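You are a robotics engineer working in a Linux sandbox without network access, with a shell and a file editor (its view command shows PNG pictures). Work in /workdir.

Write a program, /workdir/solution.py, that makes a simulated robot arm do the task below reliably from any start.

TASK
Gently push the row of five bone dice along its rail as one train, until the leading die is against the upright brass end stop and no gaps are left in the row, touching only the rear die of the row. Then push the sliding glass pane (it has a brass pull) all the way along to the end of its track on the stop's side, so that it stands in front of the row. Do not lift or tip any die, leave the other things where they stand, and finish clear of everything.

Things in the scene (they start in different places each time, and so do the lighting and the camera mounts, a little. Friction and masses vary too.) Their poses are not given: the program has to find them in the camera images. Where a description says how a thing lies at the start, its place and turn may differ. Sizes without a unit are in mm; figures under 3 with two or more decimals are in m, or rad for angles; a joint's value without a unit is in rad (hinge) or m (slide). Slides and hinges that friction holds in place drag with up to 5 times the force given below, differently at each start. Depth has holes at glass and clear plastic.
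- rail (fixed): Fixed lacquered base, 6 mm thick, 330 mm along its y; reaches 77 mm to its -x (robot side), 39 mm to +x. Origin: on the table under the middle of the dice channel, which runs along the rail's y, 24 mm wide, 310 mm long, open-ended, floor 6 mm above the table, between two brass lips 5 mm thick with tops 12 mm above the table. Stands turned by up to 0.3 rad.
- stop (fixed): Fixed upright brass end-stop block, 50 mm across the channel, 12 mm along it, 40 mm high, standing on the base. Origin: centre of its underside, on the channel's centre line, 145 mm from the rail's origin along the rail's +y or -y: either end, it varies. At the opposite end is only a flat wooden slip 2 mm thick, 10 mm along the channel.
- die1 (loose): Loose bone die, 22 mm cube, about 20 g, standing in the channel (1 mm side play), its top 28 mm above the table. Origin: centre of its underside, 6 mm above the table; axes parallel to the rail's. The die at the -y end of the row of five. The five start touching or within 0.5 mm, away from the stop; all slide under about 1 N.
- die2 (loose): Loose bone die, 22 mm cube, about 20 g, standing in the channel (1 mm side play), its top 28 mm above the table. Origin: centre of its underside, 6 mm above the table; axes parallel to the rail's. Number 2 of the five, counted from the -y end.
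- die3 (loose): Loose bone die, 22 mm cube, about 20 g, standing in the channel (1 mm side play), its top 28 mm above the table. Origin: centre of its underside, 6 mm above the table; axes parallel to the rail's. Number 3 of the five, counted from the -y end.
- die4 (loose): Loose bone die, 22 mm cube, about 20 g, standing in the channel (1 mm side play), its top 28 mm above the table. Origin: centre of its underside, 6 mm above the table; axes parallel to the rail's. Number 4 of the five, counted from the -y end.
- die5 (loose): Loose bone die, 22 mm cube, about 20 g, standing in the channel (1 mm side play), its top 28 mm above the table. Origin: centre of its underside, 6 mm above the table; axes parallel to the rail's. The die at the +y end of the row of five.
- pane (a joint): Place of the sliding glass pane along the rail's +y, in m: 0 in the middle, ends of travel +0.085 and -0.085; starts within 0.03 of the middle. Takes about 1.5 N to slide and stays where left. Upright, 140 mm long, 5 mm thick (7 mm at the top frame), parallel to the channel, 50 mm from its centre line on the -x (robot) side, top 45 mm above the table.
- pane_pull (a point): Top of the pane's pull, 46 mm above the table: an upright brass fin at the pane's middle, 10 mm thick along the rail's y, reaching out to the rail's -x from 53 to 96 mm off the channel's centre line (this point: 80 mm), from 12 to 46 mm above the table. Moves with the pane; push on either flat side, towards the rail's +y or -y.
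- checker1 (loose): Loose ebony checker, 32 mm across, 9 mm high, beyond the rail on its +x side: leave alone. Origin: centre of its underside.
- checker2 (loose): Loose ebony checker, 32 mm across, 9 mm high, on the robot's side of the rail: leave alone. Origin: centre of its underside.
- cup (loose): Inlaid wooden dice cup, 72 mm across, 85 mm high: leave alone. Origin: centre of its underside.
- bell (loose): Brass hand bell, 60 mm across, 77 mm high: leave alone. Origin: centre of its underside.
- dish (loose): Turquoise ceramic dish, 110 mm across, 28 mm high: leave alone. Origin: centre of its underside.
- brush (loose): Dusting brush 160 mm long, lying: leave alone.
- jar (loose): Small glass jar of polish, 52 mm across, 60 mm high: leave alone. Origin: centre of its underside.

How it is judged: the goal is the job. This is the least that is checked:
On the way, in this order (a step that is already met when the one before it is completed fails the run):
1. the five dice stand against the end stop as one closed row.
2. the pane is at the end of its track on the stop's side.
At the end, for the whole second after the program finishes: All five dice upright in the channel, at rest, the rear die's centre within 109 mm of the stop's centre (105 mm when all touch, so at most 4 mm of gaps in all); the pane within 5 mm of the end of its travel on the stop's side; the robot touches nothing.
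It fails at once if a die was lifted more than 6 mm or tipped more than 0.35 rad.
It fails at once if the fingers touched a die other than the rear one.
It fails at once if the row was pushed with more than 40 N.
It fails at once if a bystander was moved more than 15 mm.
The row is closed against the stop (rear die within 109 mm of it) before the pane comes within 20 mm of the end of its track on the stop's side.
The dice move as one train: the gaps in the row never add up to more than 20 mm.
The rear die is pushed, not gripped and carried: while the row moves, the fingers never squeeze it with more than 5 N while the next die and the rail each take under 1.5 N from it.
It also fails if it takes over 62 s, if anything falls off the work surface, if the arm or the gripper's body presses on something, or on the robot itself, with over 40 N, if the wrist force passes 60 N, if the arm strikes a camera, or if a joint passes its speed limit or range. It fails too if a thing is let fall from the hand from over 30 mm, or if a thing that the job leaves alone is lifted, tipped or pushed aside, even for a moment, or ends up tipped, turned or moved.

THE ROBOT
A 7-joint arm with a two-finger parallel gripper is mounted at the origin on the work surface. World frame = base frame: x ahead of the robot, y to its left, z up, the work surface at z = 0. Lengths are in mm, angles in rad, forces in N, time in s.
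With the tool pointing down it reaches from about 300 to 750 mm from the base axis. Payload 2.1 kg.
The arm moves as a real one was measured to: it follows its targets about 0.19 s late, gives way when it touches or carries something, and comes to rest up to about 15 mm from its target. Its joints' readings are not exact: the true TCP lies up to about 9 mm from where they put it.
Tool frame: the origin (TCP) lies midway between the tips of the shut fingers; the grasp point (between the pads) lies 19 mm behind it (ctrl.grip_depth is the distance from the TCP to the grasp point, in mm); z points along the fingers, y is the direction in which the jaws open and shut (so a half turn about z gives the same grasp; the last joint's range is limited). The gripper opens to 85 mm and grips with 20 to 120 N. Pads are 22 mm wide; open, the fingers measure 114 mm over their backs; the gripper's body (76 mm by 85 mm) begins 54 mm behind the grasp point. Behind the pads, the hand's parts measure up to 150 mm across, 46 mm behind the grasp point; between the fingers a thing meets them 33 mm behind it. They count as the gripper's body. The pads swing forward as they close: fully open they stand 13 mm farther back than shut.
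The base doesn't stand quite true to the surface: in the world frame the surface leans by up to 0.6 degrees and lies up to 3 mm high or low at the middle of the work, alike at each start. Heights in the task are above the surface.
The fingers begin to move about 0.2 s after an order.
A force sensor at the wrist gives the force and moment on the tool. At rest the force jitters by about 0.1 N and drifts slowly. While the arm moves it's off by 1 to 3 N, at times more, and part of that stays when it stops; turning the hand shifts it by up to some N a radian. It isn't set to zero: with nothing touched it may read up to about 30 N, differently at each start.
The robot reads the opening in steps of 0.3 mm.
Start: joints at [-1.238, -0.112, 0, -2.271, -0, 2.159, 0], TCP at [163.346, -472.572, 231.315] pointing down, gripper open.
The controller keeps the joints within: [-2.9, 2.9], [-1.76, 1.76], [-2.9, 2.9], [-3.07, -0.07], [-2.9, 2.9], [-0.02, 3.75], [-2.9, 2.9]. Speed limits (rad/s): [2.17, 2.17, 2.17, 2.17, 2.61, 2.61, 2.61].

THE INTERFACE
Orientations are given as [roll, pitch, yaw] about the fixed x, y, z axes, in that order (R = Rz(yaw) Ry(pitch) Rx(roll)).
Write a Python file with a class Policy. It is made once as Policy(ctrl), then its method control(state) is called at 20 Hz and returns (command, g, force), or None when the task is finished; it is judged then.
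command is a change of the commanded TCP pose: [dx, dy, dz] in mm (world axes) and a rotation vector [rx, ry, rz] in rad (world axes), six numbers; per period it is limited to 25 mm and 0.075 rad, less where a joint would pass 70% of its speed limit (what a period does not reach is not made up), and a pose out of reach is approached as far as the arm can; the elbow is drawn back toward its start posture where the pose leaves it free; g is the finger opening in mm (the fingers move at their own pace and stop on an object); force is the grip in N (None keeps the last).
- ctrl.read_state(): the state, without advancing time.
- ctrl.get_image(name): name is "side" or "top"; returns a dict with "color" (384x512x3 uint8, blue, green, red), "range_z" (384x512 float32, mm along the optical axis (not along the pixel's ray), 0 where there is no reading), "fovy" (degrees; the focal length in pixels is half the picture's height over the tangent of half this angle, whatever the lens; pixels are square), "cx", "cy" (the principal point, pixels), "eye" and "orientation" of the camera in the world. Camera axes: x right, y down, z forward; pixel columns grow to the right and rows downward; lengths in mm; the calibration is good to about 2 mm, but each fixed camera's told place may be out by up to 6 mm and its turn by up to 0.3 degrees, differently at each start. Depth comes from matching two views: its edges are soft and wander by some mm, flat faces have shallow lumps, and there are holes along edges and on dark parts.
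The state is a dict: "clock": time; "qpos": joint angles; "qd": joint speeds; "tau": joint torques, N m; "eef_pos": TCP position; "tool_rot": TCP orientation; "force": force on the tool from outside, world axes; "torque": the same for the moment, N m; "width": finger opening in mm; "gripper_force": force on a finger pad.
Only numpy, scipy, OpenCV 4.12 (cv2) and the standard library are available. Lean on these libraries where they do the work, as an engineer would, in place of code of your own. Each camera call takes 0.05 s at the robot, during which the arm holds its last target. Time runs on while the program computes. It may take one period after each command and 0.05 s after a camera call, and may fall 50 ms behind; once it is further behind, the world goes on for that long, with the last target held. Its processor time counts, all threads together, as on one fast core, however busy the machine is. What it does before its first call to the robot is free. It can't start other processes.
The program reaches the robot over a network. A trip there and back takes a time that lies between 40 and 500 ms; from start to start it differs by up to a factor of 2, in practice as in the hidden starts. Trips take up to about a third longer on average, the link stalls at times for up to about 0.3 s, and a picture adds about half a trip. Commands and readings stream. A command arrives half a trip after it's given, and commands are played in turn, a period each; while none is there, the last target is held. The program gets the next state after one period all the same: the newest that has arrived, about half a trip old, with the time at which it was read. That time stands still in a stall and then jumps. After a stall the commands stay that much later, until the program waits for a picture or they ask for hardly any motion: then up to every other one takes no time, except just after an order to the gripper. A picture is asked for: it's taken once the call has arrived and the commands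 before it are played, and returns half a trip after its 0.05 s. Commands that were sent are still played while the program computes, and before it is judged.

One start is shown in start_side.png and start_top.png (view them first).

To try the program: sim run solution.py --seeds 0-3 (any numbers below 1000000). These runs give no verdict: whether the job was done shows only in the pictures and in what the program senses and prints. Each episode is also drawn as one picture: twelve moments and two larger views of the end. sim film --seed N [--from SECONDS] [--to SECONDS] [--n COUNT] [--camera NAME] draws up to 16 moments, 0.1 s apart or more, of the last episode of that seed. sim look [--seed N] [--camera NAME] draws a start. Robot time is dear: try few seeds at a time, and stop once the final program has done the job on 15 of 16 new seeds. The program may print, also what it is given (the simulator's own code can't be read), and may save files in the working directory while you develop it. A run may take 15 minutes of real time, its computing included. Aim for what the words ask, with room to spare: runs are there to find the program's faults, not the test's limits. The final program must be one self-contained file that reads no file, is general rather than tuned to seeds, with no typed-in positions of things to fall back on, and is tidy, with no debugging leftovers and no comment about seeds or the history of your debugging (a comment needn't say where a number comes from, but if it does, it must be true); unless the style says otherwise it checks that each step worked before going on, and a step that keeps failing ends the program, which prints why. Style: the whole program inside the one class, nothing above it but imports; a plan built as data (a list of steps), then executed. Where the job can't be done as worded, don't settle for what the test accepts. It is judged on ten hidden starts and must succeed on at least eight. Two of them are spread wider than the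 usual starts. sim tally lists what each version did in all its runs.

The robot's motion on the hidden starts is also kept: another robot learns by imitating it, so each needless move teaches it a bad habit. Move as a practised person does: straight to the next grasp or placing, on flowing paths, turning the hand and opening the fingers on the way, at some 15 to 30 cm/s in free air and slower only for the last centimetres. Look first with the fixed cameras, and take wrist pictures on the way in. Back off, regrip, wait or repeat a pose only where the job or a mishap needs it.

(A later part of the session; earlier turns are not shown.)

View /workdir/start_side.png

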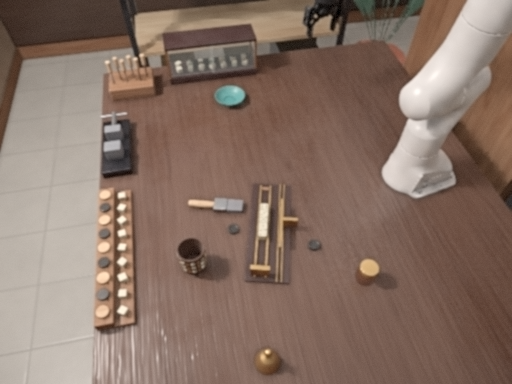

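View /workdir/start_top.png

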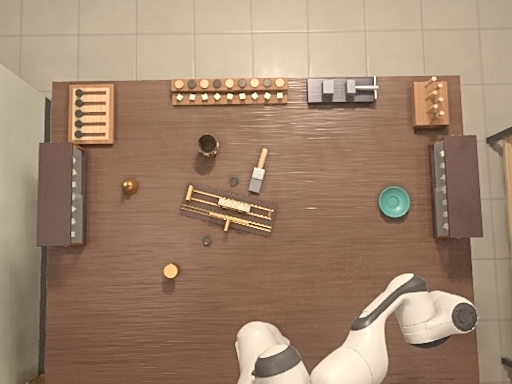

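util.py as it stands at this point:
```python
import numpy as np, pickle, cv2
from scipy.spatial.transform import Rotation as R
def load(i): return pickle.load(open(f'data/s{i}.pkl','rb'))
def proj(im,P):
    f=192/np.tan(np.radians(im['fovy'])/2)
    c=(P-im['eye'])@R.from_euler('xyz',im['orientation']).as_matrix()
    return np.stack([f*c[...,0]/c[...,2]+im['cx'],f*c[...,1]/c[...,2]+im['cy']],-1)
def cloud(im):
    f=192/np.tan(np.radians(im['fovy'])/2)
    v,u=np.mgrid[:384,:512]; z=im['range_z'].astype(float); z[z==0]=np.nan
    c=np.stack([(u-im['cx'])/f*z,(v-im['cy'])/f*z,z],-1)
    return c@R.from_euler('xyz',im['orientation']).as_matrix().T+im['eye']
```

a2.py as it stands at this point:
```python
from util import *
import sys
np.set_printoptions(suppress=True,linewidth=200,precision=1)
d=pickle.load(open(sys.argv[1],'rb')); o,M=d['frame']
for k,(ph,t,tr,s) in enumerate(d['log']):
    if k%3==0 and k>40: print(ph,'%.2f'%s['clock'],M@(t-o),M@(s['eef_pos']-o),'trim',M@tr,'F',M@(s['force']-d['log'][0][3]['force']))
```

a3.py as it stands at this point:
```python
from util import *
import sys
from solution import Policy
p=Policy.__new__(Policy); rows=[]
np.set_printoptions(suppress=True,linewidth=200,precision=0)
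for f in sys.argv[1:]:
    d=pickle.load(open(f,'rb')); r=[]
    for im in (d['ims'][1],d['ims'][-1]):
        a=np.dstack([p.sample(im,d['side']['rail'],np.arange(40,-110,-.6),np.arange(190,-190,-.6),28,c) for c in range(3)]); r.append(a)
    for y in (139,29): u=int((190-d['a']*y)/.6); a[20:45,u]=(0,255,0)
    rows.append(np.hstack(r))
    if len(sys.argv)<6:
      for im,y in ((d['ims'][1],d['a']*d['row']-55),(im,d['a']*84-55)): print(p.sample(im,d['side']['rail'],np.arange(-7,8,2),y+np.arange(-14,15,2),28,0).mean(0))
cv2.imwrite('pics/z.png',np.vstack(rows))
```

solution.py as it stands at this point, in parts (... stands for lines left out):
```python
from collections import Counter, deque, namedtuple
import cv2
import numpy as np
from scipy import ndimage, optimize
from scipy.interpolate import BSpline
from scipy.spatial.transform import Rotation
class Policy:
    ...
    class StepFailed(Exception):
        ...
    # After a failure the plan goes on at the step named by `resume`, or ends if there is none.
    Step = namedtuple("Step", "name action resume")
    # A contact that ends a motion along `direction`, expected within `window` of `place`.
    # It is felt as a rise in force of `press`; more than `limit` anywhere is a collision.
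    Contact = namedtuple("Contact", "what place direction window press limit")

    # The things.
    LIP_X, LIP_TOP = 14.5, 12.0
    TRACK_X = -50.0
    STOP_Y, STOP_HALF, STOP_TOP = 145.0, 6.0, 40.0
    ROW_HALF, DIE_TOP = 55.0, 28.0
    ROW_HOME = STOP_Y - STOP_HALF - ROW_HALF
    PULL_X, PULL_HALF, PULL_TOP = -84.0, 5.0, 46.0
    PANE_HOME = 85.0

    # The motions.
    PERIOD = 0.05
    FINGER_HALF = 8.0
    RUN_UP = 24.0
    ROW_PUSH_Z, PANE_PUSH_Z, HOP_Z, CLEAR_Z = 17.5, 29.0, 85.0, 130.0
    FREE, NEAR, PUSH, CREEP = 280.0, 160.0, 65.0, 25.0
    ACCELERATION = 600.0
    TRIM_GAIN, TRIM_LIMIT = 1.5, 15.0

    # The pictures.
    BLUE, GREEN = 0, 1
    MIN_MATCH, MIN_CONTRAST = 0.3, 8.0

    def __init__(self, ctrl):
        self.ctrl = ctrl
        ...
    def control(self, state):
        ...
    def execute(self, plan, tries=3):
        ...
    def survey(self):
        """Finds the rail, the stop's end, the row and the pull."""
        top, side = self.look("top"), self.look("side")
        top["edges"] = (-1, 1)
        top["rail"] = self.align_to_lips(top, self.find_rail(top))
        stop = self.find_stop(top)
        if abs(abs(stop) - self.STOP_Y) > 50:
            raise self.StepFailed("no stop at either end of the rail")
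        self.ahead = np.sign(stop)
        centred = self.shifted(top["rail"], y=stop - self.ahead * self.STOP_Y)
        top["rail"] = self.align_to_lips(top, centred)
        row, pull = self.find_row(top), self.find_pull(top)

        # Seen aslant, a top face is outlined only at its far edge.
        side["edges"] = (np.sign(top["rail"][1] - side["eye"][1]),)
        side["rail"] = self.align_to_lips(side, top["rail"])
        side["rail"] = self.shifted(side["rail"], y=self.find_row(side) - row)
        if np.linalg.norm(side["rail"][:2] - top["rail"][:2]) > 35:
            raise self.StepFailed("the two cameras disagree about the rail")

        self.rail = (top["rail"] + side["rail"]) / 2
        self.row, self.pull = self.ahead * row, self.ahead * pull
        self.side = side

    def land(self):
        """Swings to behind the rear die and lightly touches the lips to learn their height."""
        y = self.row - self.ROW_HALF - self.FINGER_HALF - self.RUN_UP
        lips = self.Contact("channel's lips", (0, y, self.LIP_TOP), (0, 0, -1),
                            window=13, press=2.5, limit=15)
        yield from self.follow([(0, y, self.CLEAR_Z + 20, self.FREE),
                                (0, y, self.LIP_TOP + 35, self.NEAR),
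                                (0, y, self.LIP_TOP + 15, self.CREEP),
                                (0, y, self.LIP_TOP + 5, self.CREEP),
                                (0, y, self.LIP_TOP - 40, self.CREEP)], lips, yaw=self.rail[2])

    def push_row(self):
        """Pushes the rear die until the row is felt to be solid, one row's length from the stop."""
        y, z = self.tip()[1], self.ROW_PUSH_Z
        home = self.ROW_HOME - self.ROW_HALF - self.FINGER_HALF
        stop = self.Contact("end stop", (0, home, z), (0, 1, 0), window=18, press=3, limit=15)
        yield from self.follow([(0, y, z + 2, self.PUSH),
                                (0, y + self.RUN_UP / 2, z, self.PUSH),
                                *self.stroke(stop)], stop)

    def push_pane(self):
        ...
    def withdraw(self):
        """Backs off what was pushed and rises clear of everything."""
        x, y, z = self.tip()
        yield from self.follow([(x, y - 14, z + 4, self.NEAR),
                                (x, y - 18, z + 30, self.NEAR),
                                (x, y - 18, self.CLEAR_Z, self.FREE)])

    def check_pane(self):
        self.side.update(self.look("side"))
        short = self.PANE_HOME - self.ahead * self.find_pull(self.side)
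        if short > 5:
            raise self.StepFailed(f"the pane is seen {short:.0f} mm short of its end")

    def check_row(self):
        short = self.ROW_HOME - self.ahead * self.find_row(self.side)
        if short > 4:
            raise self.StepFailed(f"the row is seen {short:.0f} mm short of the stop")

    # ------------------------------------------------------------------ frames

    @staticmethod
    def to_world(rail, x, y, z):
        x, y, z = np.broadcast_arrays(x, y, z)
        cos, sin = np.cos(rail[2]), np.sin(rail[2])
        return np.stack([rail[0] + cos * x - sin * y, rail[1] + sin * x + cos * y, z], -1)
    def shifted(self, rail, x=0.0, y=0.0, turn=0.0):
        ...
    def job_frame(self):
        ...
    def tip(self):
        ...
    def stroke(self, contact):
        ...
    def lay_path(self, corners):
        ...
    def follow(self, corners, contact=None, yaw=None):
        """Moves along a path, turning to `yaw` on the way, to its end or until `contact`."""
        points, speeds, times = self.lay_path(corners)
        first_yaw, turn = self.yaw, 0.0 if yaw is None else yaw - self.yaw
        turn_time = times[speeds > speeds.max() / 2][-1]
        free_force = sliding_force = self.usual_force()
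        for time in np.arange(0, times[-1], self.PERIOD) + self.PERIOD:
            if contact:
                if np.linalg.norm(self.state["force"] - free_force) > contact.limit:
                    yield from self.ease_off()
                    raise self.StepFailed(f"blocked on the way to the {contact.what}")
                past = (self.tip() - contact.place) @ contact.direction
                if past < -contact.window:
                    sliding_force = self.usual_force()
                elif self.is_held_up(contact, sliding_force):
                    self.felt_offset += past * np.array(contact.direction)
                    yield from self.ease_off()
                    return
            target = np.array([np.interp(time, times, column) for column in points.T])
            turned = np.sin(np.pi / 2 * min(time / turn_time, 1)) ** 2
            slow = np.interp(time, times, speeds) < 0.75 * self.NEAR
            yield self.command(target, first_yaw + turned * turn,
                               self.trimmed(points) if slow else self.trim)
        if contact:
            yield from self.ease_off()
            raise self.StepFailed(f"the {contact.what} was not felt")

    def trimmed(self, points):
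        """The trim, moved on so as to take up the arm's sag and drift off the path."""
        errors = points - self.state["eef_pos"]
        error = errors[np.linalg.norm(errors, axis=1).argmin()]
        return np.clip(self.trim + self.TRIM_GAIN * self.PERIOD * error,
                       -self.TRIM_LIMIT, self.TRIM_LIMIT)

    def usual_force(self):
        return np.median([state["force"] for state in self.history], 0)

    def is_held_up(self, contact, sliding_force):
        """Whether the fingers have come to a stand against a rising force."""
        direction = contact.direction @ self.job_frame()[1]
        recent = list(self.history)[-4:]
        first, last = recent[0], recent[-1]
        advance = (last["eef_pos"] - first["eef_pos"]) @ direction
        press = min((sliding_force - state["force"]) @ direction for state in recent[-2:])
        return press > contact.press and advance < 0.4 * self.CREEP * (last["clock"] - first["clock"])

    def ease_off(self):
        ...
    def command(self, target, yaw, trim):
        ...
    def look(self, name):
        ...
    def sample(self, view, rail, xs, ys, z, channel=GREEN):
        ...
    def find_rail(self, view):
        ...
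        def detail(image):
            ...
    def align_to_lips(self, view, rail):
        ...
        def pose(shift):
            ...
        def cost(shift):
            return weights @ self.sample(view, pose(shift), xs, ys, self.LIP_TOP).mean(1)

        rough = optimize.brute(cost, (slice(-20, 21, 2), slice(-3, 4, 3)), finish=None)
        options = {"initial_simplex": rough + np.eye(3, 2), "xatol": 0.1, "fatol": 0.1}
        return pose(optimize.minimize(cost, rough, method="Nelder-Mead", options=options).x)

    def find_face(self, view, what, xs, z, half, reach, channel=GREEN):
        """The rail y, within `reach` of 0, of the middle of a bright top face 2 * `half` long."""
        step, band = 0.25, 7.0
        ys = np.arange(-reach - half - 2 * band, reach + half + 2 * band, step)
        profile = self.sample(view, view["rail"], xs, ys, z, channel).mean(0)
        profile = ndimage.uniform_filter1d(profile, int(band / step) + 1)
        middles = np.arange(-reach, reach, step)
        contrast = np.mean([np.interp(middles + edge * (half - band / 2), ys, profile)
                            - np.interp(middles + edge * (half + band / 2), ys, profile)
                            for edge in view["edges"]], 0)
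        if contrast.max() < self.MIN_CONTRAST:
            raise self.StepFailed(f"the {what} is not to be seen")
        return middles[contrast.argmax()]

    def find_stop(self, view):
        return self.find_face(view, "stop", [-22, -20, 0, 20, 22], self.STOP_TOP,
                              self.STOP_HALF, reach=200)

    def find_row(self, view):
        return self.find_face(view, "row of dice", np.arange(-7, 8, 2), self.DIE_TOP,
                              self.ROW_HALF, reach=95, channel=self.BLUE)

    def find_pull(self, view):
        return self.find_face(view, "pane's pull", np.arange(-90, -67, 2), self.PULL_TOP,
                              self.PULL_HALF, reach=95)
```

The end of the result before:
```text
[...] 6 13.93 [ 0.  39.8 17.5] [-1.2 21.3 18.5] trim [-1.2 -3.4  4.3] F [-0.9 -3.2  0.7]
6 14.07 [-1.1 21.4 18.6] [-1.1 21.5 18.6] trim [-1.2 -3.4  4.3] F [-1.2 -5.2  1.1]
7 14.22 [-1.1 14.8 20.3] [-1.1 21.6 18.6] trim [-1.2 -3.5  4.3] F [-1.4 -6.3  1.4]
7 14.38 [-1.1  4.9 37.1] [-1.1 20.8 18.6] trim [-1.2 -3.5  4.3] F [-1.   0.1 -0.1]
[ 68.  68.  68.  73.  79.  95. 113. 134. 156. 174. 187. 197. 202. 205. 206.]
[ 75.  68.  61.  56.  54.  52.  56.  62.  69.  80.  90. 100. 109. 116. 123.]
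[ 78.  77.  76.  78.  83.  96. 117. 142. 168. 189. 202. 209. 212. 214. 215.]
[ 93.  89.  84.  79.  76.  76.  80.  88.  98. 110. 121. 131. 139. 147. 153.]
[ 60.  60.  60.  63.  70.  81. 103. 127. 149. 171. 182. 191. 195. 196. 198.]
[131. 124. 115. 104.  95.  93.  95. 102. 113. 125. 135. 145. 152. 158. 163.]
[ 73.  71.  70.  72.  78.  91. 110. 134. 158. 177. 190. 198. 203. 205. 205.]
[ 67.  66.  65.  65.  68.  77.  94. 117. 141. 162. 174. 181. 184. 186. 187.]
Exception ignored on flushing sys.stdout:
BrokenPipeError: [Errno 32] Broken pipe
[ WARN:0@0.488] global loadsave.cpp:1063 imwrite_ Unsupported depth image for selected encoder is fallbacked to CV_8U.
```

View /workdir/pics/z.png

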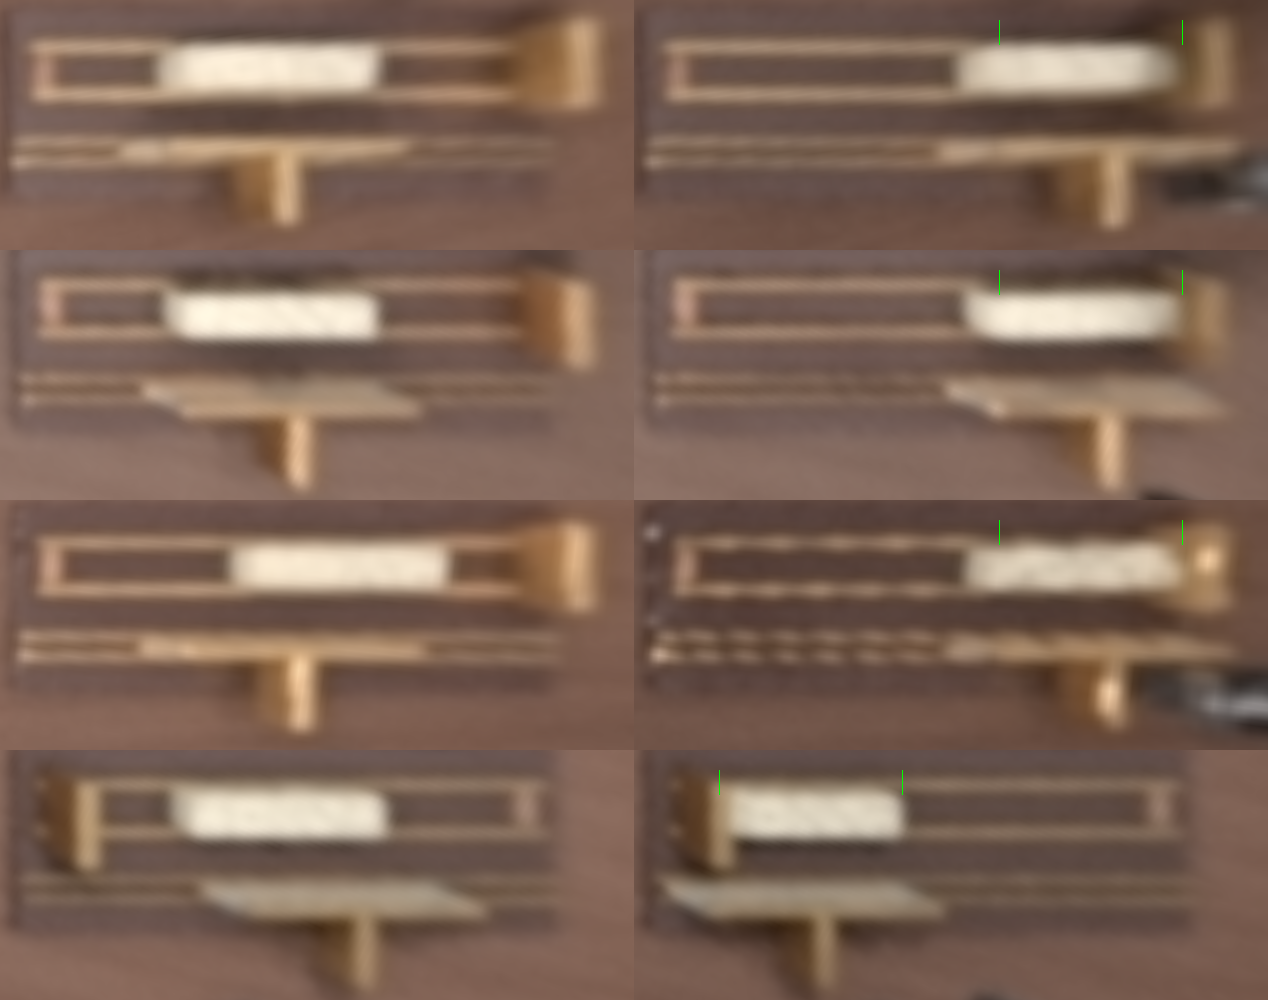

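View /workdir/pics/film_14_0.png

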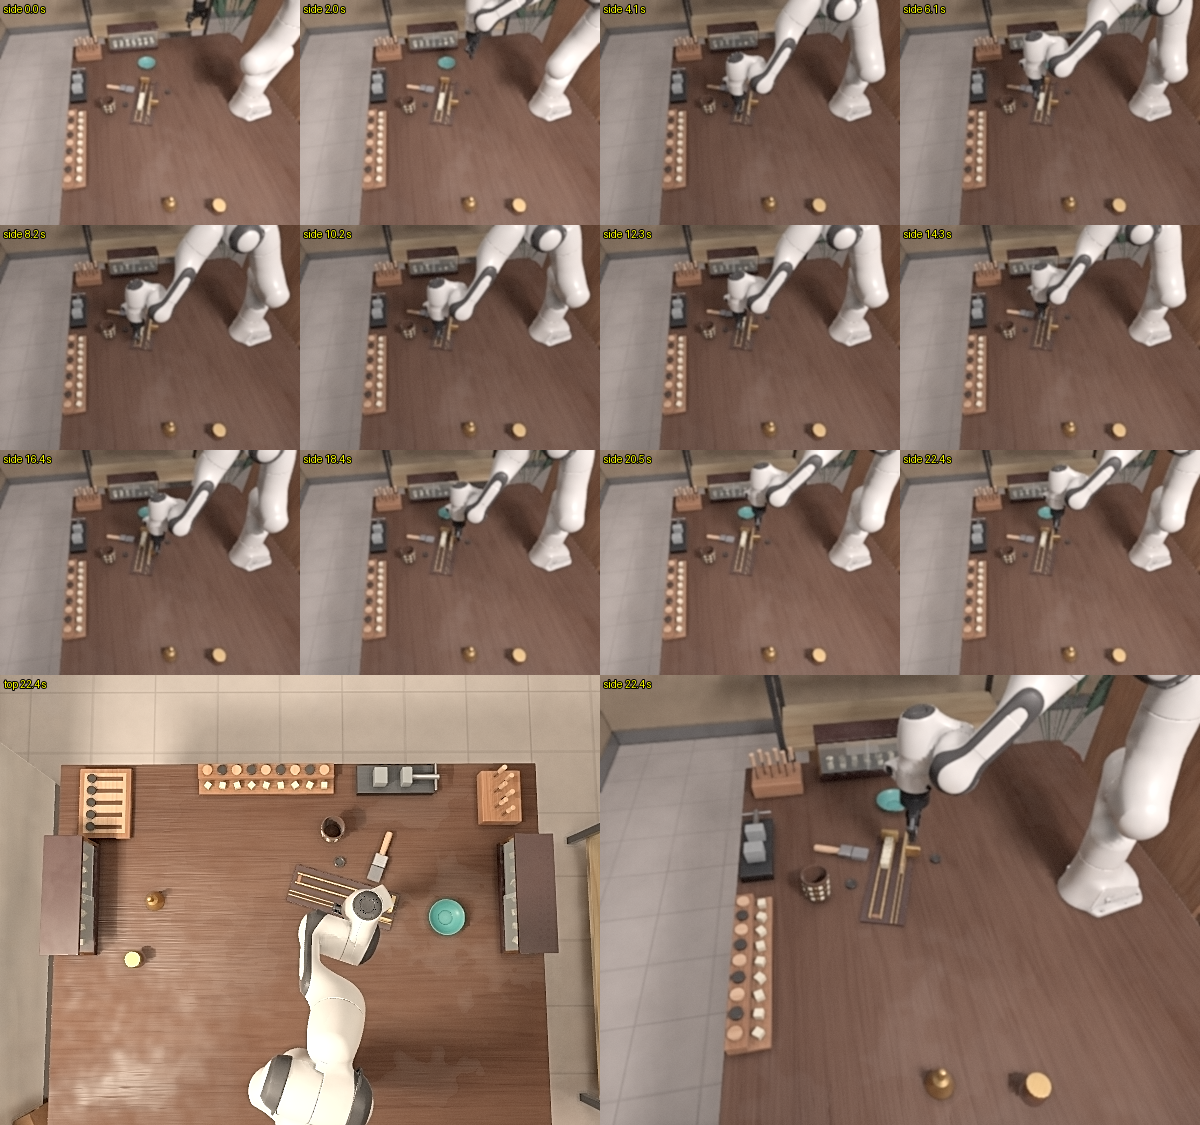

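```bash
cd /workdir; cat > ed.py <<'E'
s=open('solution.py').read()
def r(a,b):
    global s
    assert s.count(a)==1,a
    s=s.replace(a,b)
r("LIP_X, LIP_TOP = 14.5, 12.0","FLOOR, LIP_X, LIP_TOP = 6.0, 14.5, 12.0")
r("-84.0, 5.0","-81.0, 5.0")
r("= 17.5, 29.0","= 18.5, 29.0")
r("FREE, NEAR, PUSH, CREEP = 280.0, 160.0, 65.0, 25.0","FREE, NEAR, PUSH, CREEP, TOUCH = 280.0, 170.0, 65.0, 25.0, 18.0")
r("    TRIM_GAIN, TRIM_LIMIT = 1.5, 15.0","    TRIM_GAIN, TRIM_LIMIT = 1.5, 15.0\n    SAG = 4.0  # friction leaves the arm about this far below a target that it rises to")
r('''        top["edges"] = (-1, 1)\n''','')
r('''        side["edges"] = (np.sign(top["rail"][1] - side["eye"][1]),)''','''        side["far"] = np.sign(top["rail"][1] - side["eye"][1])''')
r("y=self.find_row(side) - row)",'y=self.find_row(side, [side["far"]]) - row)')
r("        self.side = side\n",'''        self.side = side
        self.side_error = self.seen_from_side() - (self.row, self.pull)
''')
r('''(0, y, self.LIP_TOP + 15, self.CREEP),
                                (0, y, self.LIP_TOP + 5, self.CREEP),
                                (0, y, self.LIP_TOP - 40, self.CREEP)]''','''(0, y, self.LIP_TOP + 14, self.TOUCH),
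                                (0, y, self.LIP_TOP + 5, self.TOUCH),
                                (0, y, self.LIP_TOP - 40, self.TOUCH)]''')
r("        yield from self.follow([(0, y, z + 2, self.PUSH),","        yield self.command(self.target, self.yaw, np.array([0, 0, self.SAG]))\n        yield from self.follow([(0, y, z + 1, self.PUSH),")
r('''self.CLEAR_Z, self.FREE)])
''','''self.CLEAR_Z, self.FREE)])
        for _ in range(round(self.LAG / self.PERIOD)):
            yield self.command(self.target, self.yaw, self.trim)
''')
r("    PERIOD = 0.05\n","    PERIOD, LAG = 0.05, 0.35\n")
a=s.index("    def check_pane"); b=s.index("    # ------------------------------------------------------------------ frames")
s=s[:a]+'''    def check_pane(self):
        self.side.update(self.look("side"))
        self.row, pull = self.seen_from_side() - self.side_error
        if self.PANE_HOME - pull > 5:
            raise self.StepFailed(f"the pane is seen {self.PANE_HOME - pull:.0f} mm short")

    def check_row(self):
        if self.ROW_HOME - self.row > 4:
            raise self.StepFailed(f"the rear die is seen {self.ROW_HOME - self.row:.0f} mm short")

'''+s[b:]
a=s.index("                if np.linalg.norm(self.state[\"force\"] - free_force)"); b=s.index("                past = ")
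s=s[:a]+s[b:]
r('''                    return
            target =''','''                    return
                if self.lasting_load(free_force) > contact.limit:
                    yield from self.ease_off()
                    raise self.StepFailed(f"blocked on the way to the {contact.what}")
            target =''')
r('''            slow = np.interp(time, times, speeds) < 0.75 * self.NEAR
''','''            velocity = (target - self.target) / self.PERIOD
            pushing = abs(velocity[2]) < np.hypot(*velocity[:2]) < 1.5 * self.PUSH
''')
r("if slow else","if pushing else")
r('''    def is_held_up''','''    def lasting_load(self, free_force):
        """The load on the tool, leaving out the brief spike of a touch."""
        return min(np.linalg.norm(state["force"] - free_force) for state in list(self.history)[-4:])

    def is_held_up''')
r('''half, reach, channel=GREEN):
        """The rail y, within `reach` of 0, of the middle of a bright top face 2 * `half` long."""''','''half, reach, edges, channel=GREEN):
        """The rail y of the middle of a bright face that is 2 * `half` long.

        It is sought within `reach` of 0, by the drop in brightness at its -y (-1) and +y (1) `edges`.
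        """''')
r("profile = ndimage.uniform_filter1d(profile, int(band / step) + 1)","profile = np.log1p(ndimage.uniform_filter1d(profile, int(band / step) + 1))")
r('view["edges"]','edges')
r("0.3, 8.0","0.3, 0.06")
a=s.index("    def find_stop")
s=s[:a]+'''    def find_stop(self, view):
        return self.find_face(view, "stop", [-22, -20, 0, 20, 22], self.STOP_TOP,
                              self.STOP_HALF, reach=200, edges=(-1, 1))

    def find_row(self, view, edges=(-1, 1), z=DIE_TOP):
        return self.find_face(view, "row of dice", np.arange(-7, 8, 2), z,
                              self.ROW_HALF, reach=95, edges=edges, channel=self.BLUE)

    def find_pull(self, view, edges=(-1, 1)):
        return self.find_face(view, "pane's pull", np.arange(-90, -67, 2), self.PULL_TOP,
                              self.PULL_HALF, reach=95, edges=edges)

    def seen_from_side(self):
        """The job y of the row, going by its rear die, and of the pull in the side picture."""
        rear, far = -self.ahead, self.side["far"]
        row = self.find_row(self.side, [rear], self.DIE_TOP if rear == far else self.FLOOR)
        return self.ahead * np.array([row, self.find_pull(self.side, [far])])
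'''
open('solution.py','w').write(s)
E
python3 ed.py; rm data/r*.pkl; cat solution.py wrap.txt > dbg.py; sim run dbg.py --seeds 0-4
cat > a4.py <<'E'
from util import *
import sys
np.set_printoptions(suppress=True,linewidth=200,precision=1)
for f in sys.argv[1:]:
    d=pickle.load(open(f,'rb')); o,M=d['frame']; L=d['log']
    ph=np.array([l[0] for l in L]); P=np.array([M@(l[3]['eef_pos']-o) for l in L]); F=np.array([M@(l[3]['force']-L[0][3]['force']) for l in L])
    m=(ph==2)&(P[:,1]>d['row']-63); rg=lambda a:np.array([a.min(),a.max()])
    dice=(P[:,1]>d['row']-63)&(P[:,2]<28)&(P[:,0]>-30)
    over=(ph==3)&(P[:,0]<-25)&(P[:,0]>-68); pp=(ph==3)&(P[:,0]<-40)&(P[:,2]<48)
    print(f[5:-4],'row x',rg(P[m,0]),'z',rg(P[dice,2]),'F',abs(F[dice]).max(0),'| hop z %.0f'%P[over,2].min(),'pane x',rg(P[pp,0]),'gap %.0f'%(d['pull']-13-P[pp,1][0]),'zmin %.0f'%P[pp,2].min(),'F',abs(F[(ph>=3)&(P[:,0]<-40)]).max(0),'land %.0f'%abs(F[ph<=2,2]).max())
E
python3 a4.py $(ls -tr data/r*.pkl)
```

```text
seed 0: ran (15.58 s, 0.05 s of it while the program computed)
  peaks (forces smoothed over 0.04 s; joint_speed as a share of its limit): {'wrist_N': 11.57, 'joint_speed': 0.26}
  printed:
    stop -146.75; row  17.75; pane 31.0; row  16.25; row  24.75; pane 33.0; t=4.8 [0.  0.  1.9]; t=7.9 [ 0.  -0.7  1.9]; t=12.8 [ 0.  -1.4  1.9]; t=13.7 [ 0.  -1.4  1.9]; row  -76.25; pane -82.5; Done: the row is against the stop and the pane stands in front of it.
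    data/r357695.pkl [ 5.4218e+02 -1.3946e+02 -2.9000e-01] -1.0
seed 1: ran (15.82 s, 0.07 s of it while the program computed)
  peaks (forces smoothed over 0.04 s; joint_speed as a share of its limit): {'wrist_N': 11.87, 'joint_speed': 0.29}
  printed:
    stop -175.25; row  18.75; pane 19.75; row  4.75; row  24.25; pane 23.25; t=4.9 [0.  0.  1.4]; t=8.5 [ 0.  11.3  1.4]; t=13.1 [0.  4.6 1.4]; t=14.0 [0.  4.6 1.4]; row  -77.5; pane -81.5; Done: the row is against the stop and the pane stands in front of it.
    data/r340351.pkl [5.1542e+02 2.7000e+00 2.0000e-01] -1.0
seed 2: ran (15.51 s, 0.06 s of it while the program computed)
  peaks (forces smoothed over 0.04 s; joint_speed as a share of its limit): {'wrist_N': 17.66, 'joint_speed': 0.26}
  printed:
    stop -138.25; row  -25.5; pane 21.5; row  -17.5; row  -18.5; pane 20.5; t=5.0 [0.  0.  1.5]; t=7.6 [0.  3.7 1.5]; t=12.8 [0.  3.3 1.5]; t=13.7 [0.  3.3 1.5]; row  -79.5; pane -83.25; Done: the row is against the stop and the pane stands in front of it.
    data/r351821.pkl [ 6.0854e+02 -3.4240e+01 -3.0000e-02] -1.0
seed 3: ran (14.8 s, 0.06 s of it while the program computed)
  peaks (forces smoothed over 0.04 s; joint_speed as a share of its limit): {'wrist_N': 11.12, 'joint_speed': 0.25}
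  printed:
    stop 142.25; row  13.5; pane -16.75; row  15.5; row  13.5; pane -15.25; t=4.6 [0.  0.  2.1]; t=7.3 [ 0.  -4.4  2.1]; t=12.0 [ 0.  -4.   2.1]; t=12.9 [ 0.  -4.   2.1]; row  83.25; pane 87.5; Done: the row is against the stop and the pane stands in front of it.
    data/r364857.pkl [ 5.4555e+02 -1.0920e+01  2.5000e-01] 1.0
seed 4: ran (16.14 s, 0.07 s of it while the program computed)
  peaks (forces smoothed over 0.04 s; joint_speed as a share of its limit): {'wrist_N': 13.74, 'joint_speed': 0.32}
  printed:
    stop -147.0; row  -7.5; pane 19.25; row  -7.75; row  -11.5; pane 21.5; t=5.7 [0.  0.  1.2]; t=8.4 [ 0.  -2.   1.2]; t=13.3 [ 0.  -3.   1.2]; t=14.2 [ 0.  -3.   1.2]; row  -88.0; pane -82.75; Done: the row is against the stop and the pane stands in front of it.
    data/r341433.pkl [4.8717e+02 1.5147e+02 1.5000e-01] -1.0
seed 0 drawn, picture: /workdir/pics/film_19_0.png
seed 1 drawn, picture: /workdir/pics/film_19_1.png
seed 2 drawn, picture: /workdir/pics/film_19_2.png
seed 3 drawn, picture: /workdir/pics/film_19_3.png
seed 4 drawn, picture: /workdir/pics/film_19_4.png
5 run
r364857 row x [-0.8 -0. ] z [19.2 21.1] F [0.7 6.  0.4] | hop z 81 pane x [-89.2 -80.5] gap 29 zmin 29 F [ 4.  11.2  2.9] land 10
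r340351 row x [-0.2 -0.2] z [22.2 24.6] F [2.2 6.6 5.6] | hop z 71 pane x [-86.9 -80.1] gap 19 zmin 25 F [ 4.6 12.   1.6] land 11
r357695 row x [-0.9 -0.5] z [19.1 19.4] F [1.  5.2 0.3] | hop z 79 pane x [-88.  -80.1] gap 24 zmin 29 F [3.1 8.7 6. ] land 11
Traceback (most recent call last):
  File "/workdir/a4.py", line 10, in <module>
    print(f[5:-4],'row x',rg(P[m,0]),'z',rg(P[dice,2]),'F',abs(F[dice]).max(0),'| hop z %.0f'%P[over,2].min(),'pane x',rg(P[pp,0]),'gap %.0f'%(d['pull']-13-P[pp,1][0]),'zmin %.0f'%P[pp,2].min(),'F',abs(F[(ph>=3)&(P[:,0]<-40)]).max(0),'land %.0f'%abs(F[ph<=2,2]).max())
                          ~~^^^^^^^^
  File "/workdir/a4.py", line 7, in <lambda>
    m=(ph==2)&(P[:,1]>d['row']-63); rg=lambda a:np.array([a.min(),a.max()])
                                                          ~~~~~^^
ValueError: zero-size array to reduction operation minimum which has no identity
```

```bash
cd /workdir; python3 a2.py data/r340351.pkl | sed -n 10,50p;  python3 a3.py data/r357695.pkl data/r340351.pkl data/r351821.pkl data/r341433.pkl >/dev/null; sim film --seed 1 --from 7.2 --to 9.2 --n 12 --camera side
```

View /workdir/pics/z.png

```text
1 3.78 [   0.  -110.3   20.9] [ -10.1 -108.2   31.3] trim [ 0.  0. -0.] F [ 0.9 -1.4 -0.8]
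1 3.93 [   0.  -110.3   18.2] [  -9.1 -108.9   23.3] trim [ 0.  0. -0.] F [ 0.4 -1.2 -0.6]
1 4.08 [   0.  -110.3   15.5] [  -7.9 -109.3   21.4] trim [ 0.  0. -0.] F [ 0.5 -1.4 -0.2]
1 4.23 [   0.  -110.3   12.8] [  -7.4 -109.    20.3] trim [ 0.  0. -0.] F [ 0.6 -0.9 -0.3]
1 4.38 [   0.  -110.3   10.1] [  -7.4 -108.4   18.2] trim [ 0.  0. -0.] F [ 0.4 -1.3  0.1]
1 4.53 [   0.  -110.3    7.4] [  -7.5 -107.9   15.2] trim [ 0.  0. -0.] F [ 0.6 -1.  -0.2]
1 4.68 [   0.  -110.3    4.7] [  -7.6 -107.5   12.3] trim [ 0.  0. -0.] F [ 0.5 -1.  -0.1]
1 4.83 [  -4.9 -108.4    9.3] [  -7.3 -107.5   12. ] trim [ 0.  0. -0.] F [-4.3 -2.  10. ]
2 4.98 [  -6.9 -107.5   12.6] [  -7.4 -107.5   12. ] trim [0. 0. 4.] F [-4.1 -1.2  9.4]
2 5.13 [  -1.  -105.    18.3] [  -7.4 -107.5   12.2] trim [0. 0. 4.] F [ 0.2 -1.9  2.1]
2 5.28 [  0.  -95.6  18.8] [  -7.3 -106.9   12.4] trim [ 0.  -0.1  4. ] F [ 0.4 -1.4 -0.2]
2 5.43 [  0.  -85.9  18.6] [  -4.4 -103.4   14.8] trim [ 0.1 -0.6  4. ] F [ 0.4 -1.2 -0.3]
2 5.58 [  0.  -76.1  18.6] [ -1.8 -95.2  16.9] trim [ 0.6 -0.6  4.6] F [ 0.7 -1.2  0.1]
2 5.73 [  0.  -66.4  18.5] [ -1.5 -85.6  17. ] trim [ 1.  -0.6  4.9] F [ 0.4 -1.7  0.2]
2 5.88 [  0.  -56.6  18.5] [ -1.2 -76.9  17.1] trim [ 1.3 -0.6  5.3] F [ 0.3 -1.6 -0.3]
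2 6.03 [  0.  -46.9  18.5] [ -0.6 -68.2  17.6] trim [ 1.5 -0.6  5.5] F [ 0.5 -0.9  0.5]
2 6.18 [  0.  -37.1  18.5] [ -0.1 -58.8  18.2] trim [ 1.5 -0.6  5.6] F [ 0.3 -1.5 -0. ]
2 6.33 [  0.  -27.5  18.5] [  0.1 -48.8  18.7] trim [ 1.5 -0.6  5.6] F [ 0.2 -1.5 -0.5]
2 6.48 [  0.  -18.1  18.5] [  0.3 -38.8  19.4] trim [ 1.5 -0.6  5.5] F [ 0.9 -0.9 -0.6]
2 6.63 [ 0.  -9.1 18.5] [  0.3 -29.1  20.1] trim [ 1.4 -0.6  5.2] F [ 0.9 -1.3  0.1]
2 6.78 [ 0.  -0.8 18.5] [  0.2 -19.8  20.8] trim [ 1.3 -0.6  4.7] F [ 0.3 -1.7 -0.2]
2 6.93 [-0.   6.1 18.5] [ -0.1 -10.8  21.5] trim [ 1.3 -0.6  4.1] F [ 0.3 -1.5 -0.1]
2 7.08 [-0.  10.8 18.5] [-0.4 -2.4 22.2] trim [ 1.4 -0.6  3.3] F [ 0.4 -1.1  0.1]
2 7.23 [ 0.  14.7 18.5] [-0.7  4.6 22.7] trim [ 1.5 -0.6  2.4] F [ 0.5 -1.  -0.2]
2 7.38 [ 0.  18.4 18.5] [-0.8  9.3 22.5] trim [ 1.7 -0.6  1.4] F [ 0.2 -1.   0.6]
2 7.53 [ 0.  22.2 18.5] [-0.3 12.6 22.3] trim [ 1.8 -0.6  0.6] F [ 0.3 -1.5  0.4]
2 7.67 [ 0.  25.9 18.5] [-0.1 15.5 22.2] trim [ 1.9 -0.6 -0.2] F [ 0.2 -1.4  1.7]
2 7.83 [-0.  29.7 18.5] [-0.1 18.9 22.2] trim [ 1.9 -0.6 -1.1] F [-0.4 -2.2  2.7]
2 7.98 [ 0.  33.4 18.5] [-0.2 22.4 22.2] trim [ 1.9 -0.6 -1.9] F [-0.2 -1.9  3.5]
2 8.13 [ 0.  37.2 18.5] [-0.2 26.  22.2] trim [ 2.  -0.6 -2.7] F [-0.3 -2.4  3.8]
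2 8.28 [ 0.  40.9 18.5] [-0.2 27.7 22.2] trim [ 2.  -0.6 -3.6] F [-0.9 -5.2  4.5]
2 8.43 [-0.2 27.7 22.2] [-0.2 27.7 22.2] trim [ 2.  -0.6 -3.6] F [-1.2 -6.   5.3]
3 8.58 [-0.2 21.1 23.9] [-0.3 27.7 22.2] trim [ 2.  -0.6 -3.6] F [-1.  -5.4  4.7]
3 8.73 [-0.2 10.9 40.8] [-0.2 27.4 22.2] trim [ 2.  -0.6 -3.6] F [-1.6 -1.8  4.5]
3 8.88 [-2.1  6.3 65.6] [-0.1 25.7 22.5] trim [ 2.  -0.6 -3.6] F [-1.2  0.   2.1]
3 9.03 [-17.   -6.2  81. ] [ 1.2 18.3 27.7] trim [ 2.  -0.6 -3.6] F [ 0.4 -1.  -1.6]
3 9.18 [-37.  -21.4  84.9] [ 2.9 11.5 46.5] trim [ 2.  -0.6 -3.6] F [ 1.5 -1.3 -0.1]
3 9.33 [-57.4 -36.6  83.9] [-2.6  2.5 67.2] trim [ 2.  -0.6 -3.6] F [ 1.4 -0.3  1.2]
3 9.48 [-76.7 -50.9  76.2] [-21.7 -12.7  75.4] trim [ 2.  -0.6 -3.6] F [ 0.8 -1.1  0.2]
3 9.63 [-81.  -53.8  52.5] [-47.3 -30.   74.5] trim [ 2.  -0.6 -3.6] F [-0.5 -1.   0.4]
3 9.78 [-81.  -50.1  33.3] [-68.2 -44.5  67.9] trim [ 2.  -0.6 -3.6] F [-0.4 -1.1  1.6]
picture: /workdir/pics/part_0_1.png
[ WARN:0@0.763] global loadsave.cpp:1063 imwrite_ Unsupported depth image for selected encoder is fallbacked to CV_8U.
```

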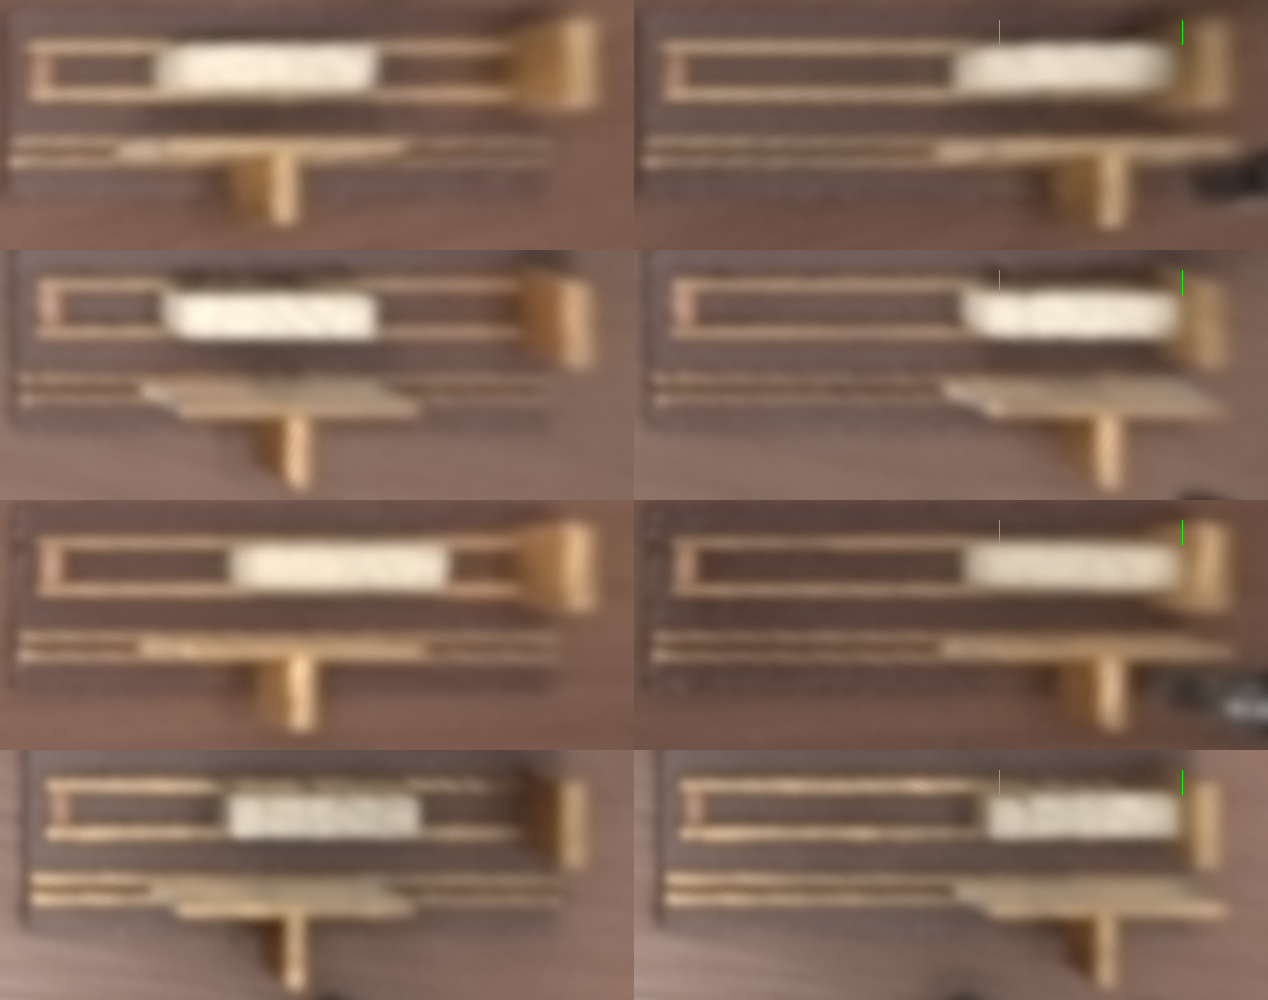

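```bash
cd /workdir; cat solution.py > exp.py; cat >> exp.py <<'E'

    def push_pane(s):
        for z in (14,16,18,20,22,24,26,28,30):
            x,y,z0=s.tip()
            yield from s.follow([(0,y-12,z0,60),(0,-8,z,60),(0,-12,z,60)])
            c=s.Contact('x',(0,21,z),(0,1,0),12,2.5,15); keep=s.felt_offset.copy(); f0=s.usual_force()
            try: yield from s.follow([(0,-5,z,15),(0,10,z,15),(0,50,z,15)],c)
            except s.StepFailed as e: print(e); break
            s.felt_offset=keep
            print(z,s.tip().round(1),(s.job_frame()[1]@(s.state['force']-f0)).round(1),s.state['tool_rot'].round(3))
    def check_pane(s): pass
    def check_row(s): pass
E
sim run exp.py --seeds 1
```

```text
seed 1: ran (39.53 s, 0.07 s of it while the program computed)
  peaks (forces smoothed over 0.04 s; joint_speed as a share of its limit): {'wrist_N': 11.87, 'joint_speed': 0.29}
  printed:
    14 [ 0.8 14.1 13.8] [ 3.4 -4.4 -5.9] [3.136 0.005 0.199]
    16 [ 0.5 14.  15.6] [ 0.1 -2.9 -0.2] [3.133e+00 3.000e-03 1.980e-01]
    18 [-1.2 15.9 21. ] [ 0.  -4.9  0.1] [ 3.133e+00 -3.000e-03  1.990e-01]
    20 [-2.8 15.5 19.9] [-0.2 -4.7  0.2] [ 3.134 -0.     0.199]
    22 [-1.7 16.3 21.9] [-0.  -4.4  0.2] [ 3.133 -0.004  0.198]
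    24 [-3.  21.  25.6] [ 0.1 -2.9 -0.3] [ 3.132 -0.006  0.197]
    26 [-3.4 21.1 26.1] [-0.7 -3.6  0.2] [ 3.133e+00 -3.000e-03  1.980e-01]
    the x was not felt
    Done: the row is against the stop and the pane stands in front of it.
seed 1 drawn, picture: /workdir/pics/film_20_1.png
1 run
```

```bash
cd /workdir; cat > ed.py <<'E'
s=open('solution.py').read()
def r(a,b):
    global s
    assert s.count(a)==1,a
    s=s.replace(a,b)
r("= 18.5, 29.0","= 16.0, 29.0")
r("TRIM_GAIN, TRIM_LIMIT = 1.5, 15.0","TRIM_GAIN, TRIM_RATE, TRIM_LIMIT = 0.5, 1.8, 15.0")
r("    RUN_UP = 24.0\n","    RUN_UP = 25.0\n    LANDING_X = -4.0  # off centre, so that the fingers come down on a lip and not between the two\n")
a=s.index("        y = self.row - self.ROW_HALF"); b=s.index("    def push_row")
s=s[:a]+s[a:b].replace("y = self.row","x, y = self.LANDING_X, self.row").replace("(0, y,","(x, y,")+s[b:]
r('''one row's length from the stop."""''','''one row's length from the stop.

        The stroke falls slightly, because a rising finger would tip the die by friction.
        """''')
r("(0, y, z + 1, self.PUSH)","(0, y, z + 3, self.PUSH)")
r("(0, y + self.RUN_UP / 2, z, self.PUSH)","(0, y + self.RUN_UP / 2, z + 2, self.PUSH)")
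r('''            yield self.command(target, first_yaw + turned * turn,
                               self.trimmed(points) if pushing else self.trim)''','''            trim = self.trim
            if pushing:
                trim, error = self.steer(points, error)
            yield self.command(target, first_yaw + turned * turn, trim)''')
r("        for time in np.arange","        error = np.zeros(3)\n        for time in np.arange")
a=s.index("    def trimmed"); b=s.index("    def usual_force")
s=s[:a]+'''    def steer(self, points, last_error):
        """One PI step against the arm's drift off the path: the new trim, and the error."""
        errors = points - self.state["eef_pos"]
        error = errors[np.linalg.norm(errors, axis=1).argmin()]
        change = self.TRIM_GAIN * (error - last_error) + self.TRIM_RATE * self.PERIOD * error
        return np.clip(self.trim + change, -self.TRIM_LIMIT, self.TRIM_LIMIT), error

'''+s[b:]
a=s.index("        self.row, pull = self.seen"); b=s.index("    # ------------------------------------------------------------------ frames")
s=s[:a]+'''        short = self.PANE_HOME - (self.seen_from_side() - self.side_error)[1]
        if short > 5:
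            raise self.StepFailed(f"the pane is seen {short:.0f} mm short of its end")

    def check_row(self):
        short = self.ROW_HOME - (self.seen_from_side() - self.side_error)[0]
        if short > 4:
            raise self.StepFailed(f"the rear die is seen {short:.0f} mm short of its place")

'''+s[b:]
r("np.log1p(ndimage.uniform_filter1d(profile, int(band / step) + 1))","ndimage.uniform_filter1d(profile, int(band / step) + 1)")
r("0.3, 0.06","0.3, 8.0")
open('solution.py','w').write(s)
E
python3 ed.py; mkdir -p old; mv data/r*.pkl old
python3 - <<'E'
s=open('/workdir/wrap.txt').read()
s=s.replace('''    def find_face(s,v,w,*a,**k):
        r=super().find_face(v,w,*a,**k); print(w[:4],r,end='; '); return r
''','''    def check_row(s):
        print('short',(84,85)-(s.seen_from_side()-s.side_error),end='; '); super().check_row()
''')
open('/workdir/wrap.txt','w').write(s)
E
cat solution.py wrap.txt > dbg.py; sim run dbg.py --seeds 1,4,5,6,7 | grep -v drawn; python3 a4.py data/r*.pkl
```

```text
seed 1: ran (16.02 s, 0.06 s of it while the program computed)
  peaks (forces smoothed over 0.04 s; joint_speed as a share of its limit): {'wrist_N': 12.04, 'joint_speed': 0.29}
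  printed:
    t=4.9 [0.  0.  1.4]; t=8.4 [0.  5.3 1.4]; t=13.3 [0.  5.3 1.4]; t=14.2 [0.  5.3 1.4]; short [ 0.   -0.25]; Done: the row is against the stop and the pane stands in front of it.
    data/r340351.pkl [5.1532e+02 3.4500e+00 2.0000e-01] -1.0
seed 4: ran (16.29 s, 0.06 s of it while the program computed)
  peaks (forces smoothed over 0.04 s; joint_speed as a share of its limit): {'wrist_N': 14.06, 'joint_speed': 0.32}
  printed:
    t=5.6 [0.  0.  1.3]; t=8.5 [ 0.  -1.3  1.3]; t=13.4 [ 0.  -2.1  1.3]; t=14.3 [ 0.  -2.1  1.3]; short [-2.   -0.25]; Done: the row is against the stop and the pane stands in front of it.
    data/r341433.pkl [4.8701e+02 1.5246e+02 1.5000e-01] -1.0
seed 5: ran (15.14 s)
  peaks (forces smoothed over 0.04 s; joint_speed as a share of its limit): {'wrist_N': 14.01, 'joint_speed': 0.25}
  printed:
    t=4.4 [0.  0.  2.2]; t=7.3 [ 0.  -6.7  2.2]; t=12.3 [ 0.  -6.   2.2]; t=13.3 [ 0.  -6.   2.2]; short [-1.   -0.75]; Done: the row is against the stop and the pane stands in front of it.
    data/r350235.pkl [ 5.3262e+02 -3.0600e+00 -1.3000e-01] 1.0
seed 6: ran (14.55 s)
  peaks (forces smoothed over 0.04 s; joint_speed as a share of its limit): {'wrist_N': 17.27, 'joint_speed': 0.26}
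  printed:
    t=4.7 [0.  0.  2.3]; t=7.3 [ 0.  -8.2  2.3]; t=11.7 [ 0.  -6.8  2.3]; t=12.6 [ 0.  -6.8  2.3]; short [-0.5  -0.75]; Done: the row is against the stop and the pane stands in front of it.
    data/r377420.pkl [ 5.8069e+02 -2.8210e+01  9.0000e-02] 1.0
seed 7: ran (15.62 s, 0.07 s of it while the program computed)
  peaks (forces smoothed over 0.04 s; joint_speed as a share of its limit): {'wrist_N': 14.22, 'joint_speed': 0.29}
  printed:
    t=5.6 [0.  0.  1.3]; t=8.2 [ 0.  -3.7  1.3]; t=12.8 [ 0.  -4.8  1.3]; t=13.7 [ 0.  -4.8  1.3]; short [-3.  -0.5]; Done: the row is against the stop and the pane stands in front of it.
    data/r337025.pkl [ 5.6430e+02  1.1724e+02 -1.6000e-01] -1.0
5 run
r337025 row x [-0.6  3.2] z [15.9 24. ] F [1.  5.8 1.4] | hop z 79 pane x [-88.2 -78.2] gap 23 zmin 28 F [ 3.9 14.1  3.7] land 13
r340351 row x [-1.   0.5] z [16.1 26.5] F [1.1 7.1 4.3] | hop z 72 pane x [-86.9 -80.8] gap 27 zmin 27 F [ 2.9 12.   4.9] land 11
r341433 row x [-1.9  3.9] z [15.7 25.3] F [1.8 7.1 1.1] | hop z 79 pane x [-87.7 -78.2] gap 24 zmin 27 F [ 3.5 14.   3.8] land 13
r350235 row x [-1.1  0.5] z [16.9 25.3] F [2.3 7.4 4. ] | hop z 71 pane x [-86.  -81.2] gap 31 zmin 28 F [ 5.9 13.9  4.6] land 12
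r377420 row x [-1.9  4. ] z [15.3 26.9] F [2.4 7.6 1.5] | hop z 80 pane x [-88.2 -80.8] gap 30 zmin 30 F [ 6.9 14.9  8.2] land 14
```

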